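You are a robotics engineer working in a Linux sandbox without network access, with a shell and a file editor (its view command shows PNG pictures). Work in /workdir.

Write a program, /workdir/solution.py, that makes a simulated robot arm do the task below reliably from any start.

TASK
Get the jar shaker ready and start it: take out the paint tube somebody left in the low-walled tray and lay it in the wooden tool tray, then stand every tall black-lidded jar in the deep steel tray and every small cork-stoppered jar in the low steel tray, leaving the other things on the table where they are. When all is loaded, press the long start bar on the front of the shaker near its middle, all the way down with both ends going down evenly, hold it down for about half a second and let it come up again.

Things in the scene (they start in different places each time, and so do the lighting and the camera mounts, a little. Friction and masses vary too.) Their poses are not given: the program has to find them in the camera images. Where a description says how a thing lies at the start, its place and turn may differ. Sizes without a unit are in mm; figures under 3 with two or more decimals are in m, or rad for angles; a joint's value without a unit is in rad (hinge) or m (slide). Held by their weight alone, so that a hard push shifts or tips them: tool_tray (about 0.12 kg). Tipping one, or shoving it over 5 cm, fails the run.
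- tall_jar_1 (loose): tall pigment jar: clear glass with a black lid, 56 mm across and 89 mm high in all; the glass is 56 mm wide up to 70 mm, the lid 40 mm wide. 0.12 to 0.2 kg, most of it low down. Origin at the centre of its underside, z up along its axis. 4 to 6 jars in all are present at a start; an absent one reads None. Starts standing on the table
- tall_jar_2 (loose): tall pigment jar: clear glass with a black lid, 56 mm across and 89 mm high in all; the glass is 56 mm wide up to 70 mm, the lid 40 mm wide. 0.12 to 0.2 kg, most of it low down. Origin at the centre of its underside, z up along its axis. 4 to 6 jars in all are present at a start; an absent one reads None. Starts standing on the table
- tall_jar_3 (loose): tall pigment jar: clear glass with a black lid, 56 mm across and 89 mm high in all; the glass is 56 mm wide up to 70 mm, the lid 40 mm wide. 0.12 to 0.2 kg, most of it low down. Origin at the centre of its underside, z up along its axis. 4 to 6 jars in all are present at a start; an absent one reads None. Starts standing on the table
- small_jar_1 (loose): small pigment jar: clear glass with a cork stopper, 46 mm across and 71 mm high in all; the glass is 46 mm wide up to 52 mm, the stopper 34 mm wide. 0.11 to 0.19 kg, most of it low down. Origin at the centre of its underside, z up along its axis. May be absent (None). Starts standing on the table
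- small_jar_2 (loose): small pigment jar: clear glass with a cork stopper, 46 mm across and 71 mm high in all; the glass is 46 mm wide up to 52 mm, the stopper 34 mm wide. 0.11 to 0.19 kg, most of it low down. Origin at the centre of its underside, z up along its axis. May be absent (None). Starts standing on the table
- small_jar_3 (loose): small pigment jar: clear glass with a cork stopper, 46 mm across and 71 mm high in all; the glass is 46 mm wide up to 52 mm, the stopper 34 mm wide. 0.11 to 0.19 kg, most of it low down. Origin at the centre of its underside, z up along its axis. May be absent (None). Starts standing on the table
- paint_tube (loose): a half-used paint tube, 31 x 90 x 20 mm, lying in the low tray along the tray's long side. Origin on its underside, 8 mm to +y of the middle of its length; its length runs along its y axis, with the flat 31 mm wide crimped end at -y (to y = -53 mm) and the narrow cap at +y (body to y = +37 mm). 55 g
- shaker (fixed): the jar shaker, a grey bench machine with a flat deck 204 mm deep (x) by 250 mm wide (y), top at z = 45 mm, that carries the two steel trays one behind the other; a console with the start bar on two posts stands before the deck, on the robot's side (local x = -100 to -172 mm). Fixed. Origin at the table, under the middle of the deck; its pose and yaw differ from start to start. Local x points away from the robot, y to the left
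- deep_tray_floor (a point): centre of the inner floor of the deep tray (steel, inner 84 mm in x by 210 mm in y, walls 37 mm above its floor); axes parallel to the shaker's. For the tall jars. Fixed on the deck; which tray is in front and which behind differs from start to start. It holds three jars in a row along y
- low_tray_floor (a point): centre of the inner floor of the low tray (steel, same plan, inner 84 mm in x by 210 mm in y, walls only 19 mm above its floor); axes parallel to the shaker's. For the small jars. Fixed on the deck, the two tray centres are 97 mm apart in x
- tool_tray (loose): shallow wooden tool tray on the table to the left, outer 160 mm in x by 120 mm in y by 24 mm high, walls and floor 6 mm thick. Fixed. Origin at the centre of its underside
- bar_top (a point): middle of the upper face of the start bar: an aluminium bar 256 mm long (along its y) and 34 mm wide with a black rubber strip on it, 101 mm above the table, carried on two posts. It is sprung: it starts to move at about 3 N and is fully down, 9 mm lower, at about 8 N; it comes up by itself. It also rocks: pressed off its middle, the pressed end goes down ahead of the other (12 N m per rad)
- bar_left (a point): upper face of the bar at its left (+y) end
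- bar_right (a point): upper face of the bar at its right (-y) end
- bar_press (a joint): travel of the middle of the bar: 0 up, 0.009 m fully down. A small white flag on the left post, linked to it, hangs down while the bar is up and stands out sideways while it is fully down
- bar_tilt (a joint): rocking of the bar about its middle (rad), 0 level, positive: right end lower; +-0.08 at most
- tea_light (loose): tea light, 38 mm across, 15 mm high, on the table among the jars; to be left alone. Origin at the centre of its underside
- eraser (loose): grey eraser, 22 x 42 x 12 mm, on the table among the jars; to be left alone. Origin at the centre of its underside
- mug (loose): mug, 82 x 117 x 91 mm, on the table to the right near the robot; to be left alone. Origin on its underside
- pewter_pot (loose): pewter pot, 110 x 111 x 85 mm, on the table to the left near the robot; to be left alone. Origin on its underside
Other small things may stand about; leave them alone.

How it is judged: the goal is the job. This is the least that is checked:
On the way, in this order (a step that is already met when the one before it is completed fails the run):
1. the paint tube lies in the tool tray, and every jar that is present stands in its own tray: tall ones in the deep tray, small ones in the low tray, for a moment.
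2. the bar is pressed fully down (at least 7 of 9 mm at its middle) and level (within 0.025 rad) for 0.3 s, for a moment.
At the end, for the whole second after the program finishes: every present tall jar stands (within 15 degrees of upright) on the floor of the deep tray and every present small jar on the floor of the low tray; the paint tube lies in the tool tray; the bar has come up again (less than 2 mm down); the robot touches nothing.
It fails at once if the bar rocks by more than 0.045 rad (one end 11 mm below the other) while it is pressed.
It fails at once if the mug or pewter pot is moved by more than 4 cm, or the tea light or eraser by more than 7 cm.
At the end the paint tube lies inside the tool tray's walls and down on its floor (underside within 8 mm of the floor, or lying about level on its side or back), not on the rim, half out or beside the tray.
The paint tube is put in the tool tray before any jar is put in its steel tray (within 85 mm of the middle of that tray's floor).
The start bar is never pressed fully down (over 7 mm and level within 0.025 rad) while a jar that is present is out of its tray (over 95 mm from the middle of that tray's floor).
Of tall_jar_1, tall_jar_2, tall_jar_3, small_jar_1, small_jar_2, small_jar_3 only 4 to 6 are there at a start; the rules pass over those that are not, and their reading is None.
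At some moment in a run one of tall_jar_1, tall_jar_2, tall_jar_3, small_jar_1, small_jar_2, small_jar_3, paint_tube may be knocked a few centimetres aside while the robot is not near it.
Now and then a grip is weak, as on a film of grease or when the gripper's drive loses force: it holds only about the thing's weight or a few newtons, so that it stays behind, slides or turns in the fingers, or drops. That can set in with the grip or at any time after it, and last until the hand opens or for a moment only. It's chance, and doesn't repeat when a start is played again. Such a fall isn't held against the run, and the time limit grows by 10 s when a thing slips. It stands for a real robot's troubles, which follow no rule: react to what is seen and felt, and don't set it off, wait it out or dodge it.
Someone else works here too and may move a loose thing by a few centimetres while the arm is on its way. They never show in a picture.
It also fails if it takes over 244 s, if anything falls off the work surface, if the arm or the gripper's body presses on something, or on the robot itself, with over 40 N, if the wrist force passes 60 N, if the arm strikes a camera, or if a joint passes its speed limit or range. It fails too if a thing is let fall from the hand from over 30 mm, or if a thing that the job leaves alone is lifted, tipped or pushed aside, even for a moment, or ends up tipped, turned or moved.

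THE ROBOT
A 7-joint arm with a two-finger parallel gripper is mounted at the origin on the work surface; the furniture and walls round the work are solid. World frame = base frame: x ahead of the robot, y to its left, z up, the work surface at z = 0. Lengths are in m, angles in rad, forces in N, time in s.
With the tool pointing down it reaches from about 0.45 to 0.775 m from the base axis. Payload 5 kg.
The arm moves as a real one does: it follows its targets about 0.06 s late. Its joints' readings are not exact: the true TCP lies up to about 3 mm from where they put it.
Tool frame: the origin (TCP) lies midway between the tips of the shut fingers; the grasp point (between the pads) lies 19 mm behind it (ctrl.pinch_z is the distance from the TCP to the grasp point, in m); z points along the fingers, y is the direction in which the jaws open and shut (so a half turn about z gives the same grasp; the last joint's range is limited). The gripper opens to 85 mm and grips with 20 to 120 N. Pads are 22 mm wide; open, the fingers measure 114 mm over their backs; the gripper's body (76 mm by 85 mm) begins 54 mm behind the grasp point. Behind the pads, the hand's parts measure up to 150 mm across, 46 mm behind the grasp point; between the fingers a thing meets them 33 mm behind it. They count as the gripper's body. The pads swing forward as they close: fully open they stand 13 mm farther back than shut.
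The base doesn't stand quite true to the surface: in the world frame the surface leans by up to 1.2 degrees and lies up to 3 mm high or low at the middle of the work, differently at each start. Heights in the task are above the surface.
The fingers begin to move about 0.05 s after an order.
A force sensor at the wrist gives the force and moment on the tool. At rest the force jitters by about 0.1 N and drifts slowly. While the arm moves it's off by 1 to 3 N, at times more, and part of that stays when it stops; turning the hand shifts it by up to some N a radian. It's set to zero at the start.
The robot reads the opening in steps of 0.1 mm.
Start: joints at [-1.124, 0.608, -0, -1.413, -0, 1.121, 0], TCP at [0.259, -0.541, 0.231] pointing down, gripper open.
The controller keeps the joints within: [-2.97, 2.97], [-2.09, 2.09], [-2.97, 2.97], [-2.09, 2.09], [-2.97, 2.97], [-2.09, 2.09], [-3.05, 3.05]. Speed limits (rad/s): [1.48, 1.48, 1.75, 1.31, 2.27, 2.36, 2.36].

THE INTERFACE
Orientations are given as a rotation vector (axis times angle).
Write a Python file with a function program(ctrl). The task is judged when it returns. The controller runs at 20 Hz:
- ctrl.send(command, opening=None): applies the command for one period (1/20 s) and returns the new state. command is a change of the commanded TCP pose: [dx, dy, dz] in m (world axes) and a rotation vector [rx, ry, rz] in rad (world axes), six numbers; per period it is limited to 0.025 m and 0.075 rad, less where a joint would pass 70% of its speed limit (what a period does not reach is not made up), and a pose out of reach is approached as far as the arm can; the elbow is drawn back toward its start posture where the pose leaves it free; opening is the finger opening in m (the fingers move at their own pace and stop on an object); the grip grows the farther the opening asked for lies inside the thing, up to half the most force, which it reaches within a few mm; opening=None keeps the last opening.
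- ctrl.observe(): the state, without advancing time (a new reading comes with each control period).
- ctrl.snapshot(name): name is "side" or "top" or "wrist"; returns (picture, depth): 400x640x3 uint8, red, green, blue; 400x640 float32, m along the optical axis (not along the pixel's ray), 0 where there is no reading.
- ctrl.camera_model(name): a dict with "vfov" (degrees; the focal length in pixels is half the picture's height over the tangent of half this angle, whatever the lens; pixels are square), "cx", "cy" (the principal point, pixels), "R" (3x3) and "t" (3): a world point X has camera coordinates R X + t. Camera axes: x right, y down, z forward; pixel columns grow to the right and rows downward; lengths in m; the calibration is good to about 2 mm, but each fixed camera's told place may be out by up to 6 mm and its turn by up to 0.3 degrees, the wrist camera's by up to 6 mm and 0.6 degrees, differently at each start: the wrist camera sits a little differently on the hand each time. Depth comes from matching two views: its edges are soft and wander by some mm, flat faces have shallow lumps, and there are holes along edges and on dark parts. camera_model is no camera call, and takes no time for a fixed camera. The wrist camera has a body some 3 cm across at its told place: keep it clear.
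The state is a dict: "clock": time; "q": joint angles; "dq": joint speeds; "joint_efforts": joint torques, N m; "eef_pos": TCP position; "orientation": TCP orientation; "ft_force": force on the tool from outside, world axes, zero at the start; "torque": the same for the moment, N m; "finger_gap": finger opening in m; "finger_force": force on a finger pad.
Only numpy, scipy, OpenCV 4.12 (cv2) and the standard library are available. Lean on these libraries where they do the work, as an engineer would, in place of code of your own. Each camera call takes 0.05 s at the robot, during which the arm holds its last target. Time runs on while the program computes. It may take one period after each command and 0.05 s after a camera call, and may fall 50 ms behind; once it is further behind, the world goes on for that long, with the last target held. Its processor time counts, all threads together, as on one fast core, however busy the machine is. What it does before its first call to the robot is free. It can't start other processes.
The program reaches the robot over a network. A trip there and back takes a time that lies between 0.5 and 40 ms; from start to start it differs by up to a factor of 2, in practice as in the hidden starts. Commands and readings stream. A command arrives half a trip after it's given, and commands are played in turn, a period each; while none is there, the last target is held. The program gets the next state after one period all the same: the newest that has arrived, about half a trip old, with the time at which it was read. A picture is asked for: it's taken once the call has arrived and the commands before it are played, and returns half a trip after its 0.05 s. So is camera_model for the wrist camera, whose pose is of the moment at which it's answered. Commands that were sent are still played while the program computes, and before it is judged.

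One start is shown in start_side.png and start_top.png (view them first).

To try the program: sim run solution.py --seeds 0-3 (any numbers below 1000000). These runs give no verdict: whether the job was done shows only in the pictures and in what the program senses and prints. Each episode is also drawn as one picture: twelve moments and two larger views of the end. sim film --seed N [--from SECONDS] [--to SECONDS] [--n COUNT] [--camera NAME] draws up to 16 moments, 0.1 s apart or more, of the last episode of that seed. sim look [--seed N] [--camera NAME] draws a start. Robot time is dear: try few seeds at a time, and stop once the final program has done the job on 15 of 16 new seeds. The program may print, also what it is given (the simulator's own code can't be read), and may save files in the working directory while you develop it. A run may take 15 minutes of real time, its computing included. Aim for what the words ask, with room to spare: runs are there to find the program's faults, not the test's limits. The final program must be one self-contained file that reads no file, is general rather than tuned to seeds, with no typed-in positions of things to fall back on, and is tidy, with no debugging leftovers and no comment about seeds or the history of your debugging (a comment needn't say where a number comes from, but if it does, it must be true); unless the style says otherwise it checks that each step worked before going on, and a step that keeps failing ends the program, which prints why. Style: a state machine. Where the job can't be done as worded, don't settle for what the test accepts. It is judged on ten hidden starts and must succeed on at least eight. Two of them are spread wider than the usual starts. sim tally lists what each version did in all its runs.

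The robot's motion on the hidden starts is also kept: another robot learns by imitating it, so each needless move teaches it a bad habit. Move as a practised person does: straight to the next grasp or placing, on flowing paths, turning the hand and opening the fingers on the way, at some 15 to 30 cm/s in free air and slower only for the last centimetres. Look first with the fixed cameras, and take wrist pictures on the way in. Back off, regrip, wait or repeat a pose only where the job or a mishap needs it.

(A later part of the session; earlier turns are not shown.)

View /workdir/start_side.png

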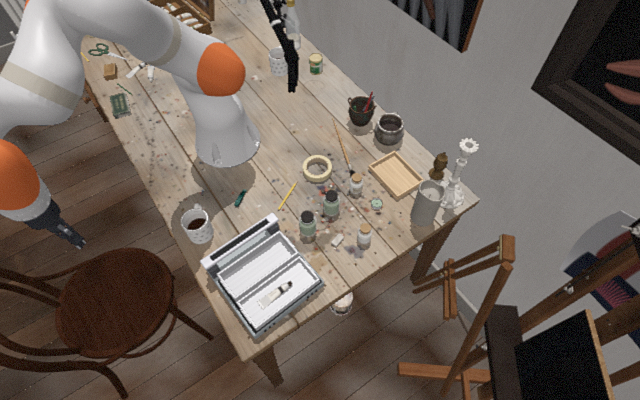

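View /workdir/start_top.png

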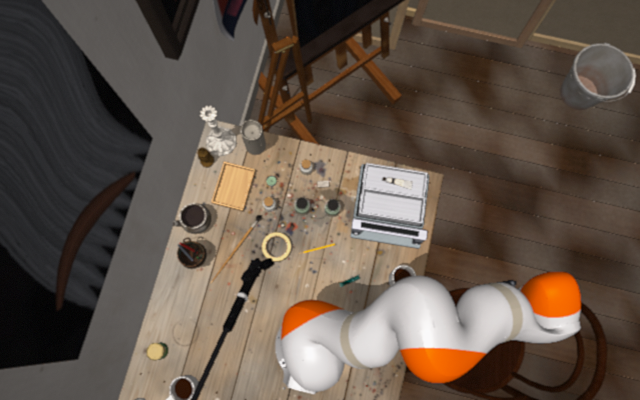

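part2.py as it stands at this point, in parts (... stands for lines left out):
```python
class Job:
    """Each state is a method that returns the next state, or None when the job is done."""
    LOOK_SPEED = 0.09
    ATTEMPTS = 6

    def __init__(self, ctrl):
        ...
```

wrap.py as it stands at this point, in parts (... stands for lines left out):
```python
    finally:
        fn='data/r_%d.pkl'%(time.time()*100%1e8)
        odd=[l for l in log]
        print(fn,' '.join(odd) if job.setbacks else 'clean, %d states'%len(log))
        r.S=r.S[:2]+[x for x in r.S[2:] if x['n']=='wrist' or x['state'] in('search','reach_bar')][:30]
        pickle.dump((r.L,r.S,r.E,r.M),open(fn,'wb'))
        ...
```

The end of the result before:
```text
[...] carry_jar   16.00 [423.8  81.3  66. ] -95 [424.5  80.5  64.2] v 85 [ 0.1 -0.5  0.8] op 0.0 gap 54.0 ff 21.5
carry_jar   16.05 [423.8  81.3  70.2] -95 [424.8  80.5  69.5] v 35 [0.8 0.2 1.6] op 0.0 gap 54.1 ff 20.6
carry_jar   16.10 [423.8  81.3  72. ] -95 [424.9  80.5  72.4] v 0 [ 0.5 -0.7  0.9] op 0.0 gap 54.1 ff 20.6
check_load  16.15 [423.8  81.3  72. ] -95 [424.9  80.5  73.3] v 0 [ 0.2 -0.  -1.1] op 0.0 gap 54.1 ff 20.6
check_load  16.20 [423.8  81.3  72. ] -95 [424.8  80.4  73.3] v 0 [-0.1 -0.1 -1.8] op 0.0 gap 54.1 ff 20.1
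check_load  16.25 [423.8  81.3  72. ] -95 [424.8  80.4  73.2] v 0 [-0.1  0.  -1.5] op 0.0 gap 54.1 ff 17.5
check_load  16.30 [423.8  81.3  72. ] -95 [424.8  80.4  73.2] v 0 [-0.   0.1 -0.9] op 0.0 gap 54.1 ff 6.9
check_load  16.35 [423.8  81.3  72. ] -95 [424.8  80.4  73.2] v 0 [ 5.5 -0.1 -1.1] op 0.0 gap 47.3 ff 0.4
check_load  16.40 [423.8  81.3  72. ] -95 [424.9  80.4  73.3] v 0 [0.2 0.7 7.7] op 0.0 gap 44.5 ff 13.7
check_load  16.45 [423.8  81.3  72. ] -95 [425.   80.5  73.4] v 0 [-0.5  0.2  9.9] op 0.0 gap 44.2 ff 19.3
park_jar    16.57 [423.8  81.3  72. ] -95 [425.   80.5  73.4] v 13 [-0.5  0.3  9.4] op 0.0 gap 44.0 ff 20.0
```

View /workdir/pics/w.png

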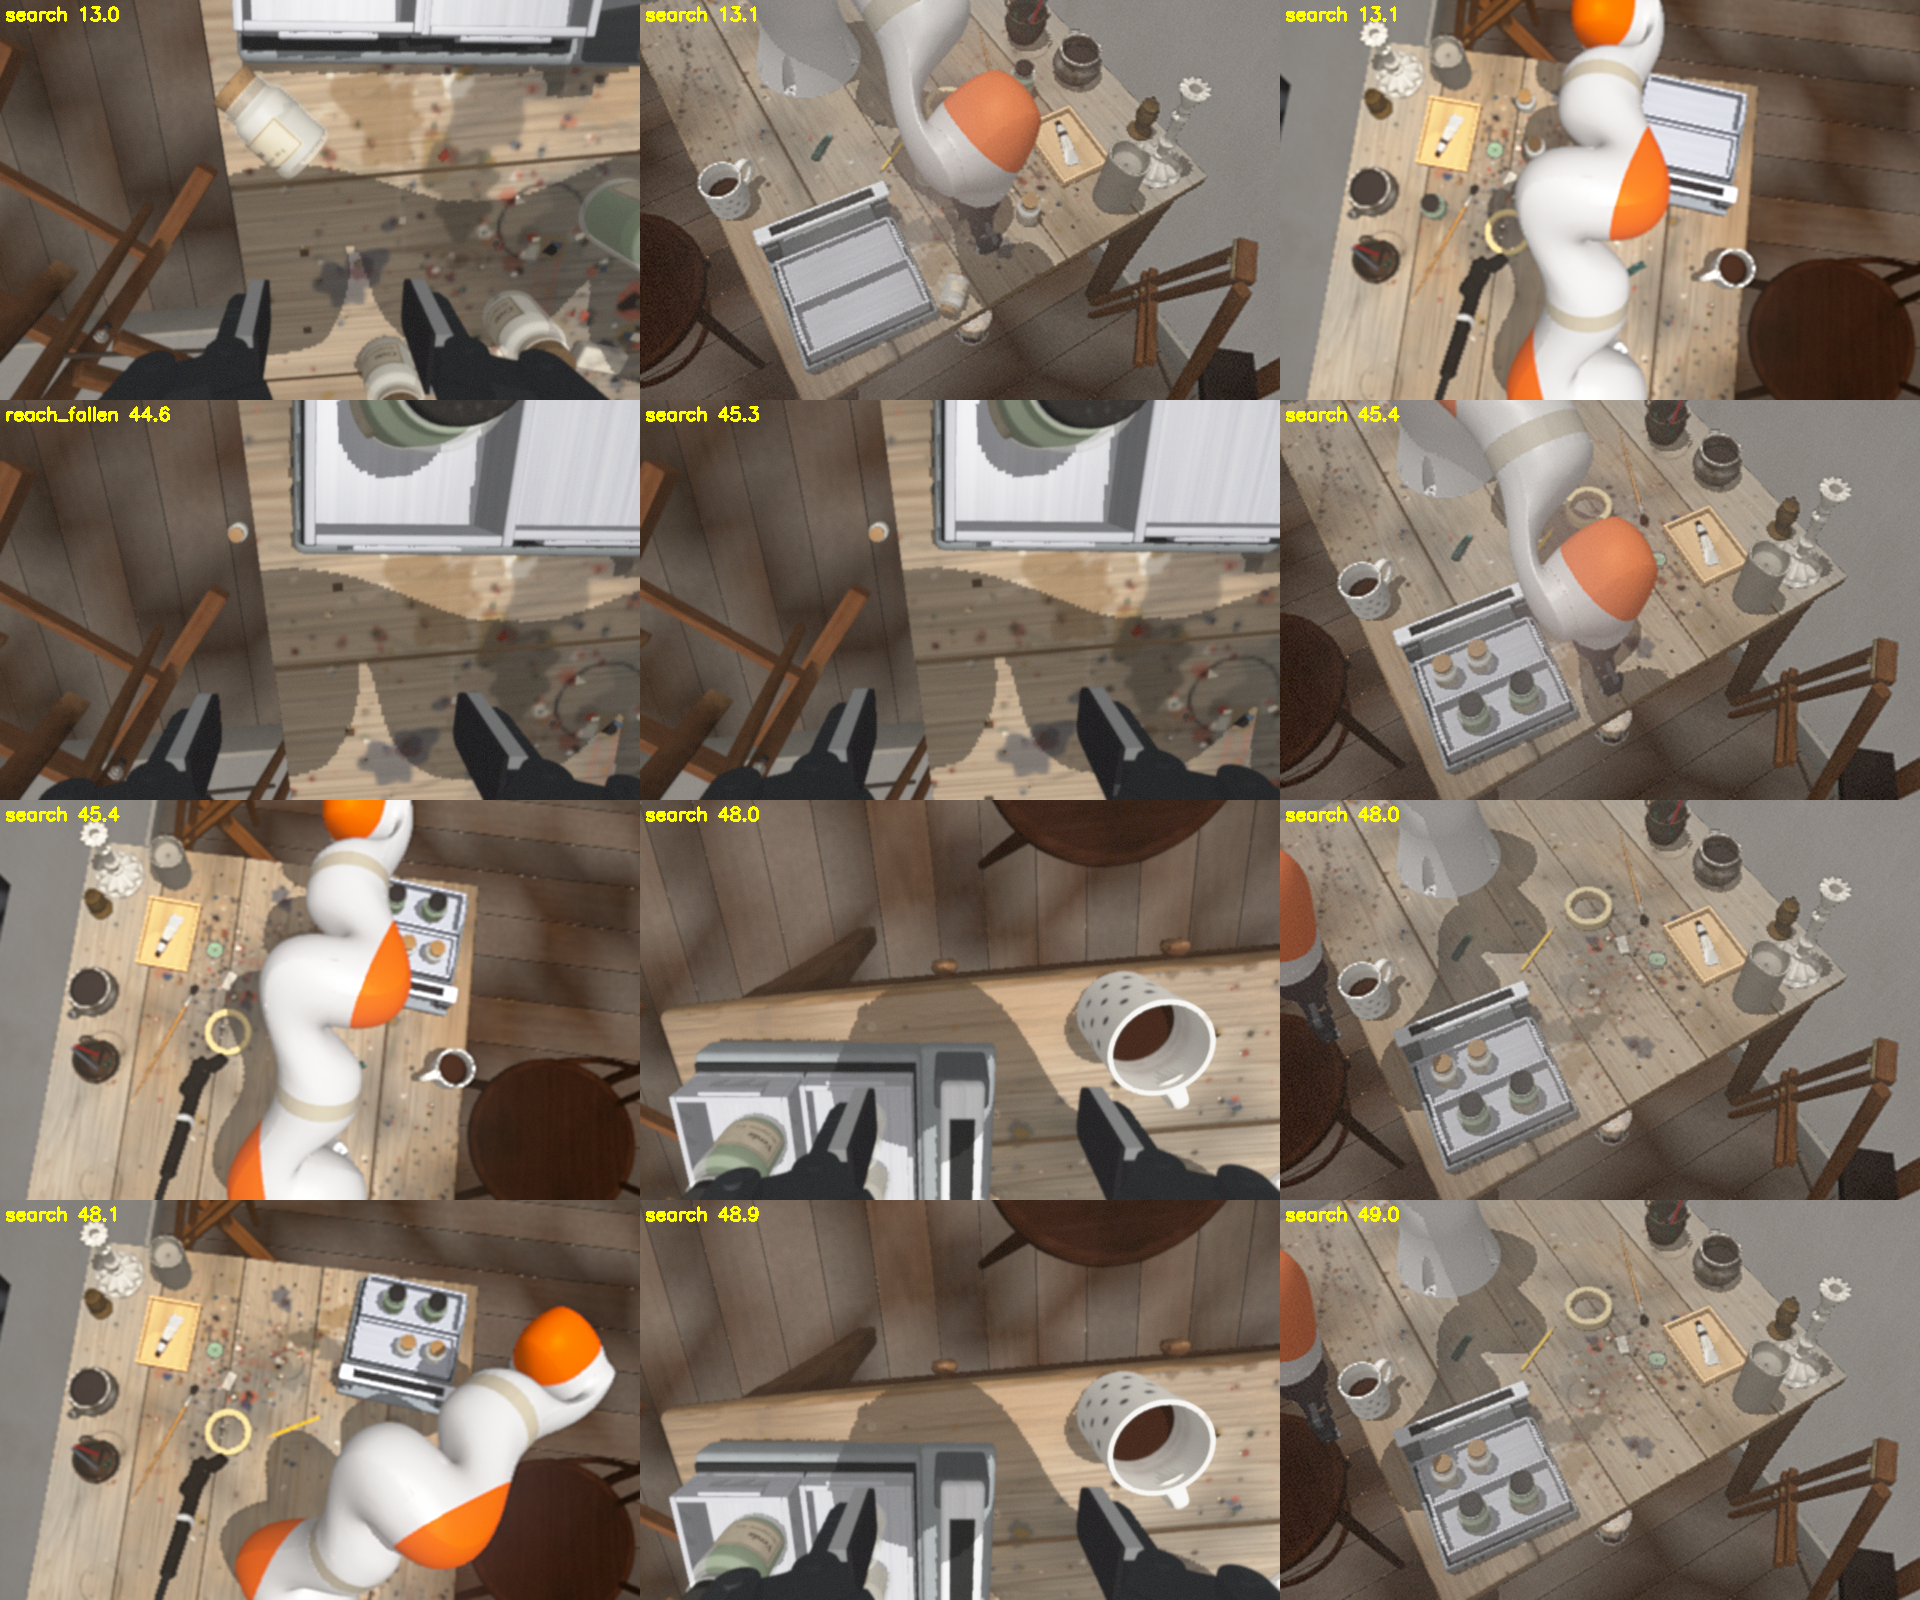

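```bash
cd /workdir; python3 - <<'E'
exec(open('ed.py').read())
rep("for share in (0.6, 0.25, 0):","for share in (0.55, 0.2):")
rep("""        arm.opening = 0.0
        arm.await_fingers()
        if arm.gap < 0.008:""","""        arm.opening = 0.0
        for _ in range(20):
            gap = arm.gap
            arm.hold(0.05)
            if arm.gap < 0.008 or (abs(arm.gap - gap) < 0.0006 and arm.state["finger_force"] > 0.3):
                break
        if arm.gap < 0.008:""")
rep("""        firm = self.state["finger_force"] > 45
        eased = (np.argmax(path[:, 2] < goal[2] + 0.04), self.gap + 0.0013) if firm else None
""","""        slack = (self.state["finger_force"] - self.LIGHT_GRIP) / self.GRIP_STIFFNESS
        eased = np.argmax(path[:, 2] < goal[2] + 0.04), self.gap + slack
""")
rep("    PERIOD, ACCELERATION = 0.05, 0.7\n","    PERIOD, ACCELERATION = 0.05, 0.7\n    LIGHT_GRIP, GRIP_STIFFNESS = 24, 28e3\n")
rep("""        steps = np.arange(-0.36, 0.37, 0.03)
        poses = np.array([pose_at(here[:2] + [x, y], z, here[3] + turn, pitch)
                          for x, y, turn in product(steps, steps, np.radians(np.arange(-180, 181, 20)))])
        poses = poses[(poses[:, 0] > AREA_LOW[0] + 0.1) & (poses[:, 0] < scene.far_edge - 0.06)
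                      & (poses[:, 1] > scene.shaker.xy[1]) & (scene.ground(poses) == 0)]
        poses = poses[reachable(poses)]
""","""        steps = np.arange(-12, 13) * 0.03
        changes = np.stack(np.meshgrid(steps, steps, 0, np.radians(np.arange(-180, 181, 20)), 0), -1).reshape(-1, 5)
        poses = pose_at(here, z, here[3], pitch) + changes
        poses = poses[(poses[:, 0] > AREA_LOW[0] + 0.1) & (poses[:, 0] < scene.far_edge - 0.04)
                      & (poses[:, 1] > scene.shaker.xy[1]) & (scene.ground(poses) == 0)]
""")
rep("if clearance(pose[None], blocks, obstacles)[0] > 0.008 and (then","if usable(pose, blocks, obstacles, 0.006) and (then")
rep("    ATTEMPTS = 5","    ATTEMPTS = 6")
rep("        self.setbacks = {}\n","        self.loaded = 0             # the most jars that have stood in their trays\n        self.setbacks = {}          # how often each thing has gone wrong since then\n")
rep("""        free = next((j for j in waiting""","""        if len(scene.jars) - len(waiting) > self.loaded:
            self.loaded, self.setbacks = len(scene.jars) - len(waiting), {}
        free = next((j for j in waiting""")
w=open('wrap.py').read().replace("if job.setbacks else","if len(log)!=9+5*sum(job.scene.count.values()) else");open('wrap.py','w').write(w)
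done()
E
sed -n '1,48p;335,420p' solution.py; sed -n '/^class Arm/,$p' solution.py | head -420; awk 'length>120' solution.py | wc -l
```

```bash
cd /workdir; sed -n '/    def choose/,/    def fallen_grasp/p' solution.py; awk 'length>120 {print FNR": "$0}' solution.py
```

```text
"""Load the jar shaker and start it.

A state machine (class Job) on top of three layers: View turns a picture into
points, Scene keeps what is known about the table, Arm plays smooth paths.
All planning is done in the table frame: the base frame tilted and shifted so
that the work surface is z = 0. Lengths are in m, angles in rad, forces in N.
"""
from collections import namedtuple
from dataclasses import dataclass, replace
from itertools import product

import cv2
import numpy as np
from scipy.optimize import least_squares
from scipy.spatial.transform import Rotation

cv2.setNumThreads(1)

# ---------------------------------------------------------------- the things

# grip: height of the TCP over the jar's underside when it is held by the glass
Kind = namedtuple("Kind", "name radius shoulder lid_radius height grip wall")
TALL = Kind("tall jar", 0.028, 0.070, 0.020, 0.089, 0.044, 0.037)
SMALL = Kind("small jar", 0.023, 0.052, 0.017, 0.071, 0.027, 0.019)
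KINDS = (TALL, SMALL)

SHAKER_HALF, SHAKER_MIDDLE = np.array([0.137, 0.128]), np.array([-0.035, 0])
DECK_HALF, DECK_TOP = np.array([0.102, 0.125]), 0.045
TRAY_HALF, TRAY_X, TRAY_FLOOR, TRAY_WALL = np.array([0.042, 0.105]), 0.0485, 0.051, 0.005
BAR_HALF, BAR_X, BAR_TOP, BAR_TRAVEL = np.array([0.017, 0.128]), -0.138, 0.102, 0.009
LEAST_ROOM = 0.004      # between a jar going into a tray and its neighbours
CONSOLE_HALF, CONSOLE_TOP = np.array([0.036, 0.125]), 0.028
TOOL_TRAY_HALF, TOOL_TRAY_RIM, TOOL_TRAY_WALL = np.array([0.080, 0.060]), 0.024, 0.006
# The tube is held at its balance point. From there: the distance to either end, and its
# thickness at places along it (positive toward the cap). TUBE_GRIP is as a jar's grip.
TUBE_CAP_END, TUBE_CRIMP_END, TUBE_THICKNESS, TUBE_GRIP = 0.047, 0.063, 0.020, 0.002
TUBE_PROFILE = ((-0.05, -0.04, -0.02, 0.0, 0.015, 0.03, 0.04), (0.0025, 0.0045, 0.012, 0.0167, 0.02, 0.0197, 0.017))

# The part of the table frame that is searched, and the grid laid over it.
AREA_LOW, AREA_HIGH, CELL = np.array([0.26, -0.46]), np.array([0.86, 0.68]), 0.004
GRID = tuple(np.round((AREA_HIGH - AREA_LOW) / CELL).astype(int))
FIXED_CAMERAS = ("top", "side")


class Failure(Exception):
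    """The job cannot go on."""


    kind: Kind
    top: np.ndarray
    axis: np.ndarray


class Scene:
    """What stands where."""

    def __init__(self, views):
        bars = [find_bar(v) for v in views]
        found = [b for b in bars if b]
        if not found:
            raise Failure("the shaker is not in view")
        self.shaker = Frame(np.mean([b.xy for b in found], 0), np.mean([b.yaw for b in found]))
        self.bar_seen = [(b or self.shaker).table([BAR_X, 0]) for b in bars]
        for view, shift in zip(views, self.camera_shifts()):
            view.points[:, :2] += shift
        points = np.vstack([v.points for v in views])
        local = self.shaker.local(points)
        walls = [np.percentile(points[(np.abs(np.abs(local[:, 1]) - TRAY_HALF[1]) < 0.012)
                                      & (np.abs(local[:, 0] - x) < 0.025), 2], 90) for x in (TRAY_X, -TRAY_X)]
        deep = TRAY_X if walls[0] > walls[1] else -TRAY_X
        self.tray_x = {TALL: deep, SMALL: -deep}
        self.tool_tray = find_tool_tray(views)
        self.jars = self.merge_jars(views)
        self.count = {kind: sum(j.kind is kind for j in self.jars) for kind in KINDS}
        self.clutter = self.find_clutter(views)
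        self.far_edge = np.percentile(points[np.abs(points[:, 2]) < 0.008, 0], 99)
        self.nearby = np.zeros((0, 3))      # what the last wrist view showed
        self.fallen = []                    # the points of each jar that has fallen over

    def camera_shifts(self):
        """For each fixed camera, the shift that puts the bar it saw where the bar is."""
        return [self.shaker.table([BAR_X, 0]) - seen for seen in self.bar_seen]

    def tray(self, kind):
        return Frame(self.shaker.table([self.tray_x[kind], 0]), self.shaker.yaw)

    def in_tray(self, xy, kind):
        return outside(self.tray(kind).local(xy), TRAY_HALF) < 0

    def on_shaker(self, xy):
        return outside(self.shaker.local(xy) - SHAKER_MIDDLE, SHAKER_HALF) < 0.012

    def ground(self, xy):
        """Height of the floor under the given places."""
        local = self.shaker.local(xy)
        height = np.where(outside(self.tool_tray.local(xy), TOOL_TRAY_HALF) < 0, TOOL_TRAY_WALL, 0.0)
        height = np.where(outside(local - [BAR_X, 0], CONSOLE_HALF) < 0, CONSOLE_TOP, height)
        return np.where(outside(local, DECK_HALF) < 0, TRAY_FLOOR, height)

    def missing(self):
        """The kinds of which fewer jars are known to stand than there are."""
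        return [k for k in KINDS if sum(j.kind is k for j in self.jars) < self.count[k]]

    def slot(self, kind, but=None):
        """Where along its tray the next jar goes (None if nowhere), and the room per jar still to come.

        The jars share the tray's length evenly, and the far end is filled first.
        """
        inside = [j for j in self.jars if j is not but and self.in_tray(j.xy, kind)]
        end = TRAY_HALF[1] + kind.radius
        edges = np.sort([-end, end] + [self.tray(kind).local(j.xy)[1] for j in inside])
        gaps = np.diff(edges)
        shares = np.ones(len(gaps))
        for _ in range(max(self.count[kind] - sum(j.kind is kind for j in inside), 1)):
            shares[np.argmax(gaps / (shares + 1))] += 1
        room = (gaps / shares)[shares > 1].min() - 2 * kind.radius
        if room > LEAST_ROOM:
            first = np.argmax(shares > 1)
            return edges[first] + gaps[first] / shares[first], room
        widest = gaps.argmax()
        pitch = min(gaps[widest] / 2, 2 * kind.radius + 2 * LEAST_ROOM)
        if pitch < 2 * kind.radius + LEAST_ROOM:
            return None, room
        return (end - pitch if 0 < widest == len(gaps) - 1 else edges[widest] + pitch), room

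    def obstacles(self, but=None):
        """Points on top of everything that stands up, save for one jar."""
        parts = [self.clutter, self.nearby, *map(thinned, self.fallen),
                 at_height(self.shaker.table(lattice(BAR_HALF, 0.006) + [BAR_X, 0]), BAR_TOP),
                 at_height(self.shaker.table(outline(DECK_HALF)), DECK_TOP),
                 at_height(self.shaker.table(outline(CONSOLE_HALF) + [BAR_X, 0]), CONSOLE_TOP)]
        for grown in (0, 1):
            parts.append(at_height(self.tool_tray.table(outline(TOOL_TRAY_HALF - grown * TOOL_TRAY_WALL)),
                                   TOOL_TRAY_RIM))
class Arm:
    """Plays paths, works the fingers and takes wrist pictures, all in the table frame."""
    PERIOD, ACCELERATION = 0.05, 0.7
    LIGHT_GRIP, GRIP_STIFFNESS = 24, 28e3
    JOINT_SPEEDS = 0.56 * np.array([1.48, 1.48, 1.31, 2.27, 2.36, 2.36])

    def __init__(self, ctrl, plane):
        self.ctrl = ctrl
        self.state = ctrl.observe()
        self.target = np.array(self.state["eef_pos"]), Rotation.from_rotvec(self.state["orientation"])
        self.tilt = Rotation.from_rotvec([plane[1], -plane[0], 0])
        self.origin = np.array([0, 0, plane[2]])
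        turn = self.tilt.inv() * self.target[1]
        heading = turn.apply([1, 0, 0])
        self.pose = np.r_[self.tilt.inv().apply(self.target[0] - self.origin), np.arctan2(heading[1], heading[0]), 0]
        self.skew = (turn * tool_turn(self.pose).inv()).as_rotvec()
        self.velocity = np.zeros(5)
        self.usual_force = self.force
        self.opening = self.gap
        self.held_gap = self.held_force = 0.0

        model = ctrl.camera_model("wrist")
        self.camera = Camera(model, 2)
        to_tool = self.target[1].inv()
        self.mount_turn = to_tool.as_matrix() @ self.camera.turn
        self.mount = to_tool.apply(self.camera.place - self.target[0])
        fingers = Camera(model, 1).view(ctrl.snapshot("wrist"), self.mount_turn, self.mount, bounded=False)
        self.mount += mount_error(fingers.points, self.gap)
        self.in_hand = None

    @property
    def gap(self):
        return self.state["finger_gap"]

    @property
    def force(self):
        return np.array(self.state["ft_force"])

    def height(self):
        """The TCP's height as read from the joints; it trails the commanded one."""
        return self.tilt.inv().apply(self.state["eef_pos"] - self.origin)[2]

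    def step(self, pose):
        self.skew *= 0.93
        place = self.tilt.apply(pose[:3]) + self.origin
        turn = self.tilt * Rotation.from_rotvec(self.skew) * tool_turn(pose)
        command = np.r_[place - self.target[0], (turn * self.target[1].inv()).as_rotvec()]
        self.state = self.ctrl.send(command, self.opening)
        self.usual_force += 0.1 * (self.force - self.usual_force)
        self.velocity = (pose - self.pose) / self.PERIOD
        self.target, self.pose = (place, turn), pose

    def hold(self, seconds):
        for _ in range(round(seconds / self.PERIOD)):
            self.step(self.pose)

    def brake(self):
        velocity = self.velocity
        for share in (0.55, 0.2):
            self.step(self.pose + velocity * share * self.PERIOD)

    def follow(self, path, speed=0.28, end_speed=0.0, opening=None, stop=None):
        """Play a path as fast as the speed, acceleration and joint limits allow.

        opening is (index in the path, finger opening). Returns False if stop() cut the path short.
        """
        steps = np.diff(path, axis=0) * [1, 1, 1, 0.08, 0.2]
        lengths = np.linalg.norm(steps, axis=1)
        along = np.r_[0, np.cumsum(lengths)]
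        if along[-1] < 2e-4:
            return True
        s = np.linspace(0, along[-1], 240)
        ds = s[1]
        dense = np.column_stack([np.interp(s, along, column) for column in path.T])
        tangent = np.gradient(cv2.blur(dense[:, :3], (1, 11), borderType=cv2.BORDER_REPLICATE), ds, axis=0)
        bend = np.linalg.norm(np.gradient(tangent, ds, axis=0), axis=1)
        bend[:7] = bend[-7:] = 0
        rates = np.abs(np.gradient(joint_angles(dense)[0], ds, axis=0)) / self.JOINT_SPEEDS
        rates = np.maximum(rates.max(1), np.abs(np.gradient(dense[:, 4], ds)) / 0.7)
        v = np.minimum(np.minimum(speed, np.sqrt(1.0 / (bend + 1e-6))), 1 / (rates + 1e-6))
        v[0], v[-1] = min(v[0], max(self.velocity[:3] @ (dense[1] - dense[0])[:3] / ds, 0)), min(v[-1], end_speed)
        gain = 2 * self.ACCELERATION * s
        squared = np.minimum(np.minimum.accumulate(v ** 2 - gain) + gain,
                             np.minimum.accumulate((v ** 2 + gain)[::-1])[::-1] - gain)
        v = np.sqrt(squared.clip(0))
        times = np.r_[0, np.cumsum(2 * ds / (v[1:] + v[:-1]))]
        ticks = np.linspace(0, times[-1], int(np.ceil(times[-1] / self.PERIOD)) + 1)[1:]
        for reached in np.interp(ticks, times, s):
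            if opening and reached >= along[opening[0]]:
                self.opening = opening[1]
            self.step(np.array([np.interp(reached, s, column) for column in dense.T]))
            if stop and stop():
                return False
        if not end_speed:
            self.velocity = np.zeros(5)
        return True

    def bump(self, limit=10):
        """A test that is true once the wrist force is off its recent level by more than the limit."""
        return lambda: np.linalg.norm(self.force - self.usual_force) > limit

    def slipping(self):
        """Whether the fingers have closed further on the load, or have lost much of their force."""
        expected = self.held_force if self.opening == 0 else min(self.held_force, 10)
        return self.gap < self.held_gap - 0.003 or self.state["finger_force"] < 0.5 * expected

    def note_grip(self):
        self.held_gap, self.held_force = self.gap, self.state["finger_force"]

    def touch_down(self, goal, within=0.03, speed=0.16):
        """Lower the load until it is felt to stand. False if it slipped or met something on the way.

        The grip is eased for the last stretch, so that a load that hangs low slides back in the fingers.
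        """
        path = descent(self.pose, raised(goal, 0.002), within)
        slack = (self.state["finger_force"] - self.LIGHT_GRIP) / self.GRIP_STIFFNESS
        eased = np.argmax(path[:, 2] < goal[2] + 0.04), self.gap + slack
        bumped = self.bump()
        if not self.follow(path, speed, 0.01, eased, lambda: bumped() or self.slipping()):
            if self.pose[2] > goal[2] + 0.008:
                return False
        else:
            self.step(raised(self.pose, -0.0005))
            before = self.force[2]
            while self.pose[2] > goal[2] - 0.006 and self.force[2] - before < 2.5:
                before = min(before, (before + self.force[2]) / 2)
                self.step(raised(self.pose, -0.0004))
        self.pose = raised(self.pose, 0.0006)
        self.velocity = np.zeros(5)
        return True

    def await_fingers(self, rise=0.0):
        """Wait until the fingers have reached their opening or have stopped on something.

        The hand rises by the given step each period, to make up for the pads' swing forward.
        """
        for tick in range(30):
            gap = self.gap
            self.step(raised(self.pose, rise if tick < 5 else 0))
            stopped = abs(self.gap - gap) < 0.0006 and (tick > 3 or self.state["finger_force"] > 45)
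            if stopped or abs(self.gap - self.opening) < 0.002:
                return

    def resync(self):
        """At rest: take up any part of the commands that the controller did not carry out."""
        place, turn = np.array(self.state["eef_pos"]), Rotation.from_rotvec(self.state["orientation"])
        if np.linalg.norm(place - self.target[0]) > 0.003 and np.abs(self.state["dq"]).max() < 0.02:
            self.target = place, turn

    def look(self, below=0.006):
        """A wrist view without the hand and what it holds; those points go to in_hand, in the tool frame.

        below is how far past the TCP the load may reach.
        """
        before = self.state
        snapshot = self.ctrl.snapshot("wrist")
        self.state = after = self.ctrl.observe()
        self.velocity = self.velocity / 2
        span = after["clock"] - before["clock"]
        share = np.clip(1 - self.PERIOD / span, 0, 1) if span > 0 else 1
        place = before["eef_pos"] + share * (np.array(after["eef_pos"]) - before["eef_pos"])
        turn = self.tilt.inv() * Rotation.from_rotvec(after["orientation"])
        place = self.tilt.inv().apply(place - self.origin)
        view = self.camera.view(snapshot, turn.as_matrix() @ self.mount_turn, turn.apply(self.mount) + place)
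        local = (view.points - place) @ turn.as_matrix()
        own = (local[:, 2] < below) & (np.abs(local[:, 0]) < 0.075) & (np.abs(local[:, 1]) < 0.08)
        own &= (local[:, 2] < 0.006) & (np.abs(local[:, 0]) < 0.04) | (np.abs(local[:, 1]) < 0.03) & (below > 0.006)
        self.in_hand = local[own & (view.slope < 3)]
        return view.only(~own)

    def relevel(self, error):
        """The surface has been seen this much above z = 0: move the table frame up to it."""
        self.origin = self.origin + self.tilt.apply([0, 0, error])
        self.pose = raised(self.pose, -error)


# ------------------------------------------------------------------- the job

class Job:
    """Each state is a method that returns the next state, or None when the job is done.

    survey -> choose -> reach_tube, grasp_tube, carry_tube, lay_tube -> choose
                     -> reach_jar, grasp_jar, carry_jar, stand_jar   -> choose
                     -> reach_bar, press_bar
    After a mishap: check_load, search, shift_tube, park_jar, reach_fallen, shift_fallen, lay_out_jar, right_jar
    """
    LOOK_SPEED = 0.065
    PRESS_FORCE = 12
    ATTEMPTS = 6

    def __init__(self, ctrl):
        self.ctrl = ctrl
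        self.cameras = [Camera(ctrl.camera_model(name), 1) for name in FIXED_CAMERAS]
        self.arm = self.scene = self.planes = None
        self.shaker_checked = False
        self.tube = None            # the tube's frame, while it is still to be moved
        self.jar = None             # the standing jar being moved
        self.fallen = None          # the fallen jar being moved
        self.hang = 0.0             # how far the load reaches below the TCP
        self.goal = None
        self.bar_up = None          # the bar's height and slope before it is pressed
        self.loaded = 0             # the most jars that have stood in their trays
        self.setbacks = {}          # how often each thing has gone wrong since then

    def run(self):
        state = self.survey
        while state:
            state = state()

    def setback(self, what):
        self.setbacks[what] = self.setbacks.get(what, 0) + 1
        print(f"{self.arm.state['clock']:.1f} s: {what}")
        if self.setbacks[what] >= self.ATTEMPTS:
            raise Failure(f"{what}, {self.ATTEMPTS} times")

    # ---- looking

    def fixed_view(self, name):
        index = FIXED_CAMERAS.index(name)
        camera = self.cameras[index]
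        view = camera.view(self.ctrl.snapshot(name), camera.turn, camera.place)
        flatten(view, self.planes[index])
        view.points[:, :2] += self.scene.camera_shifts()[index]
        return view

    def wrist_view(self, below=0.006):
        """A wrist view, by which the table frame's height is also set right for this spot."""
        view = self.arm.look(below)
        near = thinned(view.points[distance(view.points, self.arm.pose) < 0.12], 3000)
        rise = near[:, 2] - self.scene.ground(near)
        rise = rise[np.abs(rise) < 0.014]
        if len(rise) > 100:
            error = peak(rise, 0.0015)
            self.arm.relevel(error)
            view.points[:, 2] -= error
        return view

    def check_jars(self, view, tolerance):
        """Bring the places of the jars, other than one in the fingers, up to date."""
        scene, hand = self.scene, self.arm.pose
        scene.update_jars([j for j in scene.find_jars(view) if distance(j.xy, hand) > 0.025], tolerance)
        scene.jars = [j for j in scene.jars if distance(j.xy, hand) < 0.025 or not scene.vacated(j, view)]

    def measure_jar(self):
        """Set hang from the held jar's lid in the last wrist view. Returns its offset along the tool's x."""
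        kind, points = self.jar.kind, self.arm.in_hand
        points = points[(np.abs(points[:, 1]) < 0.008) & (points[:, 2] > -0.056)]
        lid = points[np.abs(points[:, 0]) < 0.01]
        if len(lid) < 20:
            return 0.0
        top = peak(lid[:, 2], 0.0015)
        self.hang = top + kind.height
        edge = np.percentile(points[np.abs(points[:, 2] - top) < 0.003, 0], 98)
        return np.clip(edge - kind.lid_radius, -0.01, 0.01)

    def measure_tube(self):
        """How far the two ends of the tube's underside lie past the TCP in the last wrist view, or None."""
        points = self.arm.in_hand
        along = points[:, 0] * self.cap_side()
        ridge = (np.abs(points[:, 1]) < 0.004) & (points[:, 2] > -0.045) & (along > -0.045) & (along < 0.032)
        if ridge.sum() < 30 or np.ptp(along[ridge]) < 0.03:
            return None
        underside = np.polyfit(along[ridge], points[ridge, 2] + np.interp(along[ridge], *TUBE_PROFILE), 1)
        return np.polyval(underside, [-TUBE_CRIMP_END, TUBE_CAP_END])

    # ---- moving

    def travel(self, goal, opening=None, load=None):
        """Arch over to a point above the goal, arriving on the way down. False if cut short."""
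        arm = self.arm
        if load and arm.opening > 0:
            arm.opening = 0.0
            arm.hold(0.15)
        blocks = [block for pitch in {arm.pose[4], goal[4]}
                  for block in hand_blocks(max(arm.gap, opening or 0), load, pitch)]
        path, clear = arch(arm.pose, goal, blocks, self.scene.obstacles())
        bumped = arm.bump(18)
        if arm.follow(path, end_speed=self.LOOK_SPEED, opening=None if opening is None else (clear, opening),
                      stop=lambda: bumped() or bool(load and arm.slipping())):
            return True
        if bumped():
            self.back_off("the hand met something on its way")
        else:
            arm.brake()
        return False

    def back_off(self, what):
        arm = self.arm
        arm.step(arm.pose - arm.velocity * 0.08)
        arm.follow(line(arm.pose, raised(arm.pose, 0.03)), 0.15)
        self.setback(what)

    def grasp(self, goal, within, narrowest, widest):
        """Go down and shut the fingers; while they move, check on the trays. True if the thing is firmly held."""
        arm = self.arm
        if not arm.follow(descent(arm.pose, goal, within), 0.16, stop=arm.bump()):
            self.back_off("the fingers met something on the way down")
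            return False
        wide, free = arm.opening, arm.usual_force.copy()
        for _ in range(2):
            arm.opening = 0.0
            arm.hold(0.05)
            if self.jar:
                self.check_jars(self.fixed_view("side"), 0.008)
            arm.await_fingers(rise=0.0002 if self.tube else 0.001)
            arm.note_grip()
            snagged = np.linalg.norm((arm.force - free)[:2]) > 12
            fits = narrowest < arm.gap < widest and not snagged
            if fits and arm.state["finger_force"] > 35:
                return True
            arm.opening = wide
            arm.await_fingers()
            if not fits:
                break
            self.setback("the grip is weak")
            arm.follow(line(arm.pose, goal), 0.05)
        self.back_off("the fingers got no hold")
        return False

    def release(self, extra):
        self.arm.opening = min(self.arm.gap + extra, 0.085)
        self.arm.hold(0.05)

    def drag(self, top, step):
        """Rest the shut fingertips on a thing's top and draw it along by the step."""
        arm = self.arm
        if not usable(raised(top, 0.003), hand_blocks(0), self.scene.obstacles(), 0):
            raise Failure("a thing lies where the fingers cannot get at it")
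        arm.opening = 0.0
        arm.follow(descent(arm.pose, raised(top, 0.003), 0.04), 0.1, stop=arm.bump())
        arm.hold(0.15)
        free = arm.force[2]
        while arm.force[2] - free < 2 and arm.pose[2] > top[2] - 0.006:
            arm.step(raised(arm.pose, -0.0002))
        count = int(np.linalg.norm(step) / 0.0008)
        for _ in range(count):
            arm.step(raised(arm.pose + step / count, np.clip(1.2e-5 * (arm.force[2] - free - 6), -2e-4, 4e-4)))
            if np.linalg.norm(arm.force) > 30:
                break

    def free_spot(self, z, pitch, load, then=None):
        """The nearest pose at which a load can be put on the open table and then(pose) holds, or None."""
        scene, here = self.scene, self.arm.pose
        steps = np.arange(-12, 13) * 0.03
        changes = np.stack(np.meshgrid(steps, steps, 0, np.radians(np.arange(-180, 181, 20)), 0), -1).reshape(-1, 5)
        poses = pose_at(here, z, here[3], pitch) + changes
        poses = poses[(poses[:, 0] > AREA_LOW[0] + 0.1) & (poses[:, 0] < scene.far_edge - 0.04)
                      & (poses[:, 1] > scene.shaker.xy[1]) & (scene.ground(poses) == 0)]
        blocks, obstacles = hand_blocks(min(self.arm.gap + 0.022, 0.085), load, pitch), scene.obstacles()
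        for pose in poses[np.argsort(distance(poses, here) + 0.06 * np.abs(poses[:, 3] - here[3]))]:
            if usable(pose, blocks, obstacles, 0.006) and (then is None or then(pose)):
                return pose
        return None

    def any_free_spot(self, z, pitch, load):
        pose = self.free_spot(z, pitch, load)
        if pose is None:
            raise Failure("there is no free place on the table")
        return pose

    # ---- states: what to do next

    def survey(self):
        views = [c.view(self.ctrl.snapshot(name), c.turn, c.place) for name, c in zip(FIXED_CAMERAS, self.cameras)]
        self.planes = [fit_surface(v.points) for v in views]
        for view, plane in zip(views, self.planes):
            flatten(view, plane)
        self.scene = scene = Scene(views)
        self.arm = Arm(self.ctrl, np.mean(self.planes, 0))
        tray = scene.tray(SMALL)
        seen = [t for t in (scene.find_tube(v, tray.xy, 0.1, 0.006) for v in views) if t]
        self.tube = seen[-1] if seen else Tube(tray.xy, tray.yaw + np.pi / 2, TRAY_FLOOR + TUBE_THICKNESS)
        print(f"found {scene.count[TALL]} tall and {scene.count[SMALL]} small jars")
        if len(scene.jars) < 4 or max(scene.count.values()) > 3:
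            self.setback("that cannot be the number of jars")
            return self.survey
        return self.choose

    def choose(self):
        scene = self.scene
        self.jar = self.fallen = None
        scene.nearby = scene.nearby[:0]
        if self.tube:
            return self.reach_tube
        if len(scene.jars) + len(scene.fallen) < sum(scene.count.values()):
            return self.search
        if not scene.missing():
            scene.fallen = []
        waiting = sorted((j for j in scene.jars if not scene.in_tray(j.xy, j.kind)),
                         key=lambda j: distance(j.xy, scene.shaker.xy))
        if len(scene.jars) - len(waiting) > self.loaded:
            self.loaded, self.setbacks = len(scene.jars) - len(waiting), {}
        free = next((j for j in waiting if self.jar_grasp(j)[1] > 0.006), None)
        # A fallen jar waits for the table to clear, unless it is on the shaker or nothing else can be taken.
        scene.fallen.sort(key=lambda points: distance(points.mean(0), scene.shaker.xy))
        if scene.fallen and (not free or scene.on_shaker(scene.fallen[0].mean(0))):
            return self.reach_fallen
        if not waiting:
            return self.reach_bar
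        self.jar = free or waiting[0]
        kind = self.jar.kind
        placed = [j for j in scene.jars if scene.in_tray(j.xy, kind)]
        if placed and scene.slot(kind)[1] <= LEAST_ROOM:
            self.setback("a jar in a tray stands in the way of the next")
            self.jar = max(placed, key=lambda j: (j.kind is not kind, scene.slot(kind, but=j)[1]))
        self.goal = self.jar_grasp(self.jar)[0]
        return self.reach_jar

    def search(self):
        """Find the tube and the jars afresh: from here, or else with the arm out of the cameras' way."""
        scene, arm = self.scene, self.arm
        self.jar = self.fallen = None
        arm.opening = 0.075
        arm.follow(line(arm.pose, pose_at(arm.pose, max(arm.pose[2], scene.ground(arm.pose) + 0.14), *arm.pose[3:])))
        for aside in (False, True):
            if aside:
                self.travel(pose_at(scene.shaker.table([BAR_X, -0.2]), 0.24, self.shaker_yaw()))
            arm.hold(0.4)
            views = [self.wrist_view()] + [self.fixed_view(name) for name in reversed(FIXED_CAMERAS)]
            margins = (0.002, 0.006, 0.006)
4
```

```text
    def choose(self):
        scene = self.scene
        self.jar = self.fallen = None
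        scene.nearby = scene.nearby[:0]
        if self.tube:
            return self.reach_tube
        if len(scene.jars) + len(scene.fallen) < sum(scene.count.values()):
            return self.search
        if not scene.missing():
            scene.fallen = []
        waiting = sorted((j for j in scene.jars if not scene.in_tray(j.xy, j.kind)),
                         key=lambda j: distance(j.xy, scene.shaker.xy))
        if len(scene.jars) - len(waiting) > self.loaded:
            self.loaded, self.setbacks = len(scene.jars) - len(waiting), {}
        free = next((j for j in waiting if self.jar_grasp(j)[1] > 0.006), None)
        # A fallen jar waits for the table to clear, unless it is on the shaker or nothing else can be taken.
        scene.fallen.sort(key=lambda points: distance(points.mean(0), scene.shaker.xy))
        if scene.fallen and (not free or scene.on_shaker(scene.fallen[0].mean(0))):
            return self.reach_fallen
        if not waiting:
            return self.reach_bar
        self.jar = free or waiting[0]
        kind = self.jar.kind
        placed = [j for j in scene.jars if scene.in_tray(j.xy, kind)]
        if placed and scene.slot(kind)[1] <= LEAST_ROOM:
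            self.setback("a jar in a tray stands in the way of the next")
            self.jar = max(placed, key=lambda j: (j.kind is not kind, scene.slot(kind, but=j)[1]))
        self.goal = self.jar_grasp(self.jar)[0]
        return self.reach_jar

    def search(self):
        """Find the tube and the jars afresh: from here, or else with the arm out of the cameras' way."""
        scene, arm = self.scene, self.arm
        self.jar = self.fallen = None
        arm.opening = 0.075
        arm.follow(line(arm.pose, pose_at(arm.pose, max(arm.pose[2], scene.ground(arm.pose) + 0.14), *arm.pose[3:])))
        for aside in (False, True):
            if aside:
                self.travel(pose_at(scene.shaker.table([BAR_X, -0.2]), 0.24, self.shaker_yaw()))
            arm.hold(0.4)
            views = [self.wrist_view()] + [self.fixed_view(name) for name in reversed(FIXED_CAMERAS)]
            margins = (0.002, 0.006, 0.006)
            if aside:
                scene.jars = scene.merge_jars(views)
                scene.tool_tray = find_tool_tray(views[1:])
            else:
                for view in reversed(views):
                    self.check_jars(view, 0.008)
            if self.tube:
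                tube = next(filter(None, (scene.find_tube(v, self.tube.xy, 0.5, m)
                                          for v, m in zip(views, margins))), None)
                if tube:
                    self.tube = None if scene.tube_at_rest(tube) else tube
                    return self.choose
                continue
            lost = sum(scene.count.values()) - len(scene.jars)
            groups = [g for v, m in zip(views, margins) for g in scene.find_fallen(v, m) if aside or v is views[0]]
            known, scene.fallen = [] if aside else scene.fallen, []
            for group in known + groups:
                if len(scene.fallen) < lost and all(distance(group.mean(0), g.mean(0)) > 0.045 for g in scene.fallen):
                    scene.fallen.append(group)
            if len(scene.fallen) >= lost:
                return self.choose
        self.setback("the tube is nowhere to be seen" if self.tube else "a jar is nowhere to be seen")
        return self.search

    def check_load(self):
        """A carry was cut short: go on if the thing is still held, else look for it."""
        arm = self.arm
        arm.opening = 0.0
        for _ in range(20):
            gap = arm.gap
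            arm.hold(0.05)
            if arm.gap < 0.008 or (abs(arm.gap - gap) < 0.0006 and arm.state["finger_force"] > 0.3):
                break
        if arm.gap < 0.008:
            self.setback("the load slipped out of the fingers")
            return self.search
        arm.note_grip()
        self.setback("the grip gave way")
        if self.fallen:
            return self.lay_out_jar
        arm.look(0.06 if self.tube else 0.1)
        if self.tube:
            inside = self.scene.ground(arm.pose) == TOOL_TRAY_WALL and arm.pose[2] < 0.07
            return self.lay_tube if inside else self.carry_tube
        self.measure_jar()
        rest = self.jar_rest()
        if rest is not None and distance(rest, arm.pose) < 0.005:
            return self.stand_jar
        unsafe = self.hang > self.jar.kind.grip + 0.013 or arm.held_force < 35
        return self.park_jar if unsafe and self.scene.ground(arm.pose) == 0 else self.carry_jar

    # ---- states: the paint tube

    def cap_side(self):
        return np.sign(np.cos(self.tube.yaw - self.arm.pose[3]))

    def tube_grasp(self):
        """Jaws across the tube, whichever way round needs the smaller turn."""
        yaw = self.arm.pose[3] + wrap(self.tube.yaw - self.arm.pose[3], np.pi)
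        floor, underside = self.scene.ground(self.tube.xy), self.tube.crest - TUBE_THICKNESS
        z = floor + TUBE_GRIP if underside < floor + 0.006 else underside - 0.002
        poses = np.array([pose_at(self.tube.xy, z, yaw + turn) for turn in (0, np.pi, -np.pi)])
        return poses[reachable(poses).argmax()]

    def reach_tube(self):
        scene = self.scene
        if not self.travel(raised(self.tube_grasp(), 0.09), 0.044):
            return self.reach_tube
        view = self.wrist_view()
        if not self.shaker_checked:
            scene.refine_shaker(view)
            self.shaker_checked = True
        tube = scene.find_tube(view, self.tube.xy, 0.12, 0.002)
        if not tube:
            self.setback("the tube is not where it was")
            return self.search
        self.tube = tube
        scene.note_surroundings(view.only(outside(tube.local(view.points), (TUBE_CRIMP_END + 0.005, 0.02)) > 0))
        return self.grasp_tube

    def grasp_tube(self):
        """Take the widest opening, and the least step aside, with which the hand clears what is round the tube."""
        centred, obstacles = self.tube_grasp(), self.scene.obstacles()
        options = product((0, -0.012, 0.012), (0, 0.003, -0.003, 0.005, -0.005))
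        for opening, step in [(0.044, (0, 0))] + [(0.038, step) for step in options]:
            goal = pose_at(self.tube.table(step), centred[2], centred[3])
            if clearance(goal[None], hand_blocks(opening), obstacles)[0] > 0.002:
                self.arm.opening = opening
                self.hang = TUBE_GRIP
                held = self.grasp(goal, 0.055, 0.012, 0.036)
                return self.carry_tube if held else self.reach_tube
        self.setback("there is no room for the fingers beside the tube")
        return self.shift_tube

    def shift_tube(self):
        """Slide the tube away from what it lies against."""
        grasp, obstacles = self.tube_grasp(), self.scene.obstacles()
        steps = np.array([np.r_[self.tube.axes()[1] * d, 0, 0, 0] for d in (0.022, -0.022, 0.032, -0.032)])
        step = steps[clearance(grasp + steps, hand_blocks(0.038), obstacles, 0.003).argmax()]
        self.drag(pose_at(self.tube.table([0.012, 0]), self.tube.crest, grasp[3]), step)
        self.tube.xy = self.tube.xy + step[:2]
        return self.reach_tube

    def tube_rest(self, seen):
        """Where to lay the tube: along the tool tray and near its middle, with room for the hand.

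        Once the place has been seen from close by, less room will do and turning is dearer.
        """
        tray, yaw = self.scene.tool_tray, self.arm.pose[3]
        middle = (TUBE_CAP_END - TUBE_CRIMP_END) / 2 * self.cap_side()
        along = yaw + wrap(tray.yaw - yaw, np.pi)
        options = np.array(list(product((0, np.pi, -np.pi), (0, -0.25, 0.25, -0.5, 0.5),
                                        (0, -0.008, 0.008), (0, -0.012, 0.012))))
        poses = np.array([pose_at(tray.table([x, y]) - middle * unit(along + flip + turn),
                                  TOOL_TRAY_WALL + self.hang, along + flip + turn) for flip, turn, x, y in options])
        cost = (1.5 if seen else 0.3) * np.abs(poses[:, 3] - yaw) + np.abs(options) @ [0, 1, 15, 15]
        blocks = hand_blocks(0.034, (middle, 0, 0.056, 0.016, 0, -self.hang))
        return roomiest(poses, cost, blocks, self.scene.obstacles(), 0.006 if seen else 0.012)[0]

    def carry_tube(self):
        arm, scene = self.arm, self.scene
        start = arm.pose
        above = raised(self.tube_rest(seen=distance(start, scene.tool_tray.xy) < 0.08), 0.08)
        arrived = self.travel(above, load=(0, 0, TUBE_CRIMP_END, 0.016, 0, -self.hang - 0.01))
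        self.tube = replace(self.tube, xy=arm.pose[:2], yaw=self.tube.yaw + arm.pose[3] - start[3])
        if not arrived:
            return self.check_load
        view = self.wrist_view(0.06)
        if not scene.refine_tool_tray(view):
            self.setback("the tool tray is not where it was")
            scene.tool_tray = find_tool_tray([self.fixed_view(name) for name in FIXED_CAMERAS])
            return self.carry_tube
        self.check_jars(view, 0)
        scene.note_surroundings(view)
        return self.lay_tube

    def lay_tube(self):
        arm = self.arm
        ends = self.measure_tube()
        self.hang = 0.03 if ends is None else max(ends.max(), TUBE_GRIP)
        start, goal = arm.pose, self.tube_rest(seen=True)
        if abs(goal[3] - start[3]) > 0.6 or distance(goal, start) > 0.06:
            self.setback("the tool tray, or a thing beside it, has been moved")
            return self.carry_tube
        landed = arm.touch_down(goal, 0.05, 0.16 if self.hang < 0.012 else 0.06)
        self.tube = replace(self.tube, xy=arm.pose[:2], yaw=self.tube.yaw + arm.pose[3] - start[3])
        if not landed:
            if arm.slipping():
                return self.check_load
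            self.back_off("the tube met something above the tool tray")
            return self.carry_tube
        self.release(0.012)
        arm.look(0.06)
        arm.await_fingers()
        ends = self.measure_tube()
        if ends is None or np.abs(arm.pose[2] - ends - TOOL_TRAY_WALL).max() > 0.006:
            self.setback("the tube is not seen flat on the tool tray's floor")
            return self.search
        self.tube = None
        return self.choose

    # ---- states: the jars

    def jar_opening(self, jar):
        cramped = self.scene.ground(jar.xy) > DECK_TOP
        return 2 * jar.kind.radius + (0.012 if cramped else 0.022)

    def shaker_yaw(self):
        """The yaw that puts the jaws across the trays, whichever way round needs the smaller turn."""
        yaw = self.scene.shaker.yaw
        return yaw + np.pi / 2 * (1 if self.arm.pose[3] > yaw + 0.5 else -1)

    def jar_grasp(self, jar, seen=False):
        """A roomy grasp, and its room. It is near the yaw for the trays or, once seen from close by, the present one."""
        blocks, obstacles = hand_blocks(self.jar_opening(jar)), self.scene.obstacles(but=jar)
        yaw, enough = (self.arm.pose[3], 0.006) if seen else (self.shaker_yaw(), 0.012)
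        low = pose_at(jar.xy, self.scene.ground(jar.xy) + jar.kind.grip, yaw)
        if usable(low, blocks, obstacles, enough):
            return low, enough
        changes = np.array([(0, 0, up, turn, 0) for up in (0, 0.012) for turn in np.radians(np.arange(-300, 301, 10))])
        cost = (1.5 if seen else 0.4) * np.abs(changes[:, 3]) + 80 * changes[:, 2]
        return roomiest(low + changes, cost, blocks, obstacles, enough)

    def reach_jar(self):
        scene, arm, jar = self.scene, self.arm, self.jar
        lid = scene.ground(jar.xy) + jar.kind.height
        if not self.travel(pose_at(jar.xy, lid + 0.045, self.goal[3]), self.jar_opening(jar)):
            return self.reach_jar
        view = self.wrist_view()
        seen = scene.find_jars(view)
        scene.update_jars(seen, 0)
        if not any(j.xy is jar.xy for j in seen):
            self.setback("a jar is not where it was")
            scene.jars.remove(jar)
            return self.search
        scene.note_surroundings(view)
        self.goal, room = self.jar_grasp(jar, seen=True)
        if room < -0.002:
            self.setback("there is no room for the hand beside a jar")
            return self.choose
        way = descent(arm.pose, self.goal, arm.pose[2] - lid + 0.01)[:16:3]
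        on_way = clearance(way, hand_blocks(arm.opening), scene.obstacles(but=jar), 0.004).min()
        if distance(self.goal, arm.pose) > 0.04 or abs(self.goal[3] - arm.pose[3]) > 0.6 or on_way < min(room, 0.003) - 0.001:
            self.setback("a jar, or a thing beside it, has been moved")
            return self.reach_jar
        return self.grasp_jar

    def grasp_jar(self):
        jar, kind = self.jar, self.jar.kind
        base = self.scene.ground(jar.xy)
        above_lid = self.arm.pose[2] - base - kind.height
        if not self.grasp(self.goal, above_lid + 0.01, 2 * kind.lid_radius + 0.003, 2 * kind.radius + 0.004):
            return self.reach_jar
        self.scene.jars.remove(jar)
        self.hang = self.goal[2] - base
        return self.carry_jar

    def jar_load(self):
        return 0, 0, 0, 0, self.jar.kind.radius, -self.hang

    def jar_rest(self):
        """The pose that stands the held jar in its tray, or None if there is no room."""
        tray, y = self.scene.tray(self.jar.kind), self.scene.slot(self.jar.kind)[0]
        return None if y is None else pose_at(tray.table([0, y]), TRAY_FLOOR + self.hang, self.shaker_yaw())

    def carry_jar(self):
        scene, kind = self.scene, self.jar.kind
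        rest = self.jar_rest()
        if rest is None:
            self.setback("there is no room in the tray")
            return self.park_jar
        shared = any(scene.in_tray(j.xy, kind) for j in scene.jars)
        if not self.travel(raised(rest, (kind.height if shared else kind.wall) + 0.015), load=self.jar_load()):
            return self.check_load
        self.check_jars(self.wrist_view(self.hang + 0.005), 0)
        return self.stand_jar

    def stand_jar(self):
        offset = self.measure_jar()
        goal = self.jar_rest()
        if goal is None or distance(goal, self.arm.pose) > 0.015:
            self.setback("a jar in the tray has been moved")
            return self.carry_jar
        self.jar.xy = goal[:2].copy()
        goal[:2] -= offset * unit(goal[3])
        return self.put_down_jar(goal)

    def park_jar(self):
        """Stand the held jar on the table, to take it again later."""
        goal = self.any_free_spot(self.hang, 0.0, self.jar_load())
        if distance(goal, self.arm.pose) > 0.001 and not self.travel(raised(goal, 0.02), load=self.jar_load()):
            return self.check_load
        self.jar.xy = goal[:2]
        return self.put_down_jar(goal)

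    def put_down_jar(self, goal):
        arm = self.arm
        if not arm.touch_down(goal, 0.02):
            if arm.slipping():
                return self.check_load
            self.back_off("a jar met something on its way down")
            return self.carry_jar
        self.scene.jars.append(self.jar)
        self.release(2 * self.jar.kind.radius + 0.009 - arm.gap)
        self.check_jars(self.fixed_view("top"), 0.012)
        arm.await_fingers()
        arm.resync()
        return self.choose

    # ---- states: a jar that has fallen over

    def fallen_grasp(self, jar, pitch, from_top=0.034, turn=0.0, depth=0.011):
1352:         """A roomy grasp, and its room. It is near the yaw for the trays or, once seen from close by, the present one."""
1381:         if distance(self.goal, arm.pose) > 0.04 or abs(self.goal[3] - arm.pose[3]) > 0.6 or on_way < min(room, 0.003) - 0.001:
1451:         """Jaws across the jar and the camera on the side of its foot, then turned; the TCP is past its axis by depth."""
1521:         frame = Frame(middle[:2], self.arm.pose[3] + wrap(np.arctan2(jar.axis[1], jar.axis[0]) - self.arm.pose[3], np.pi))
```

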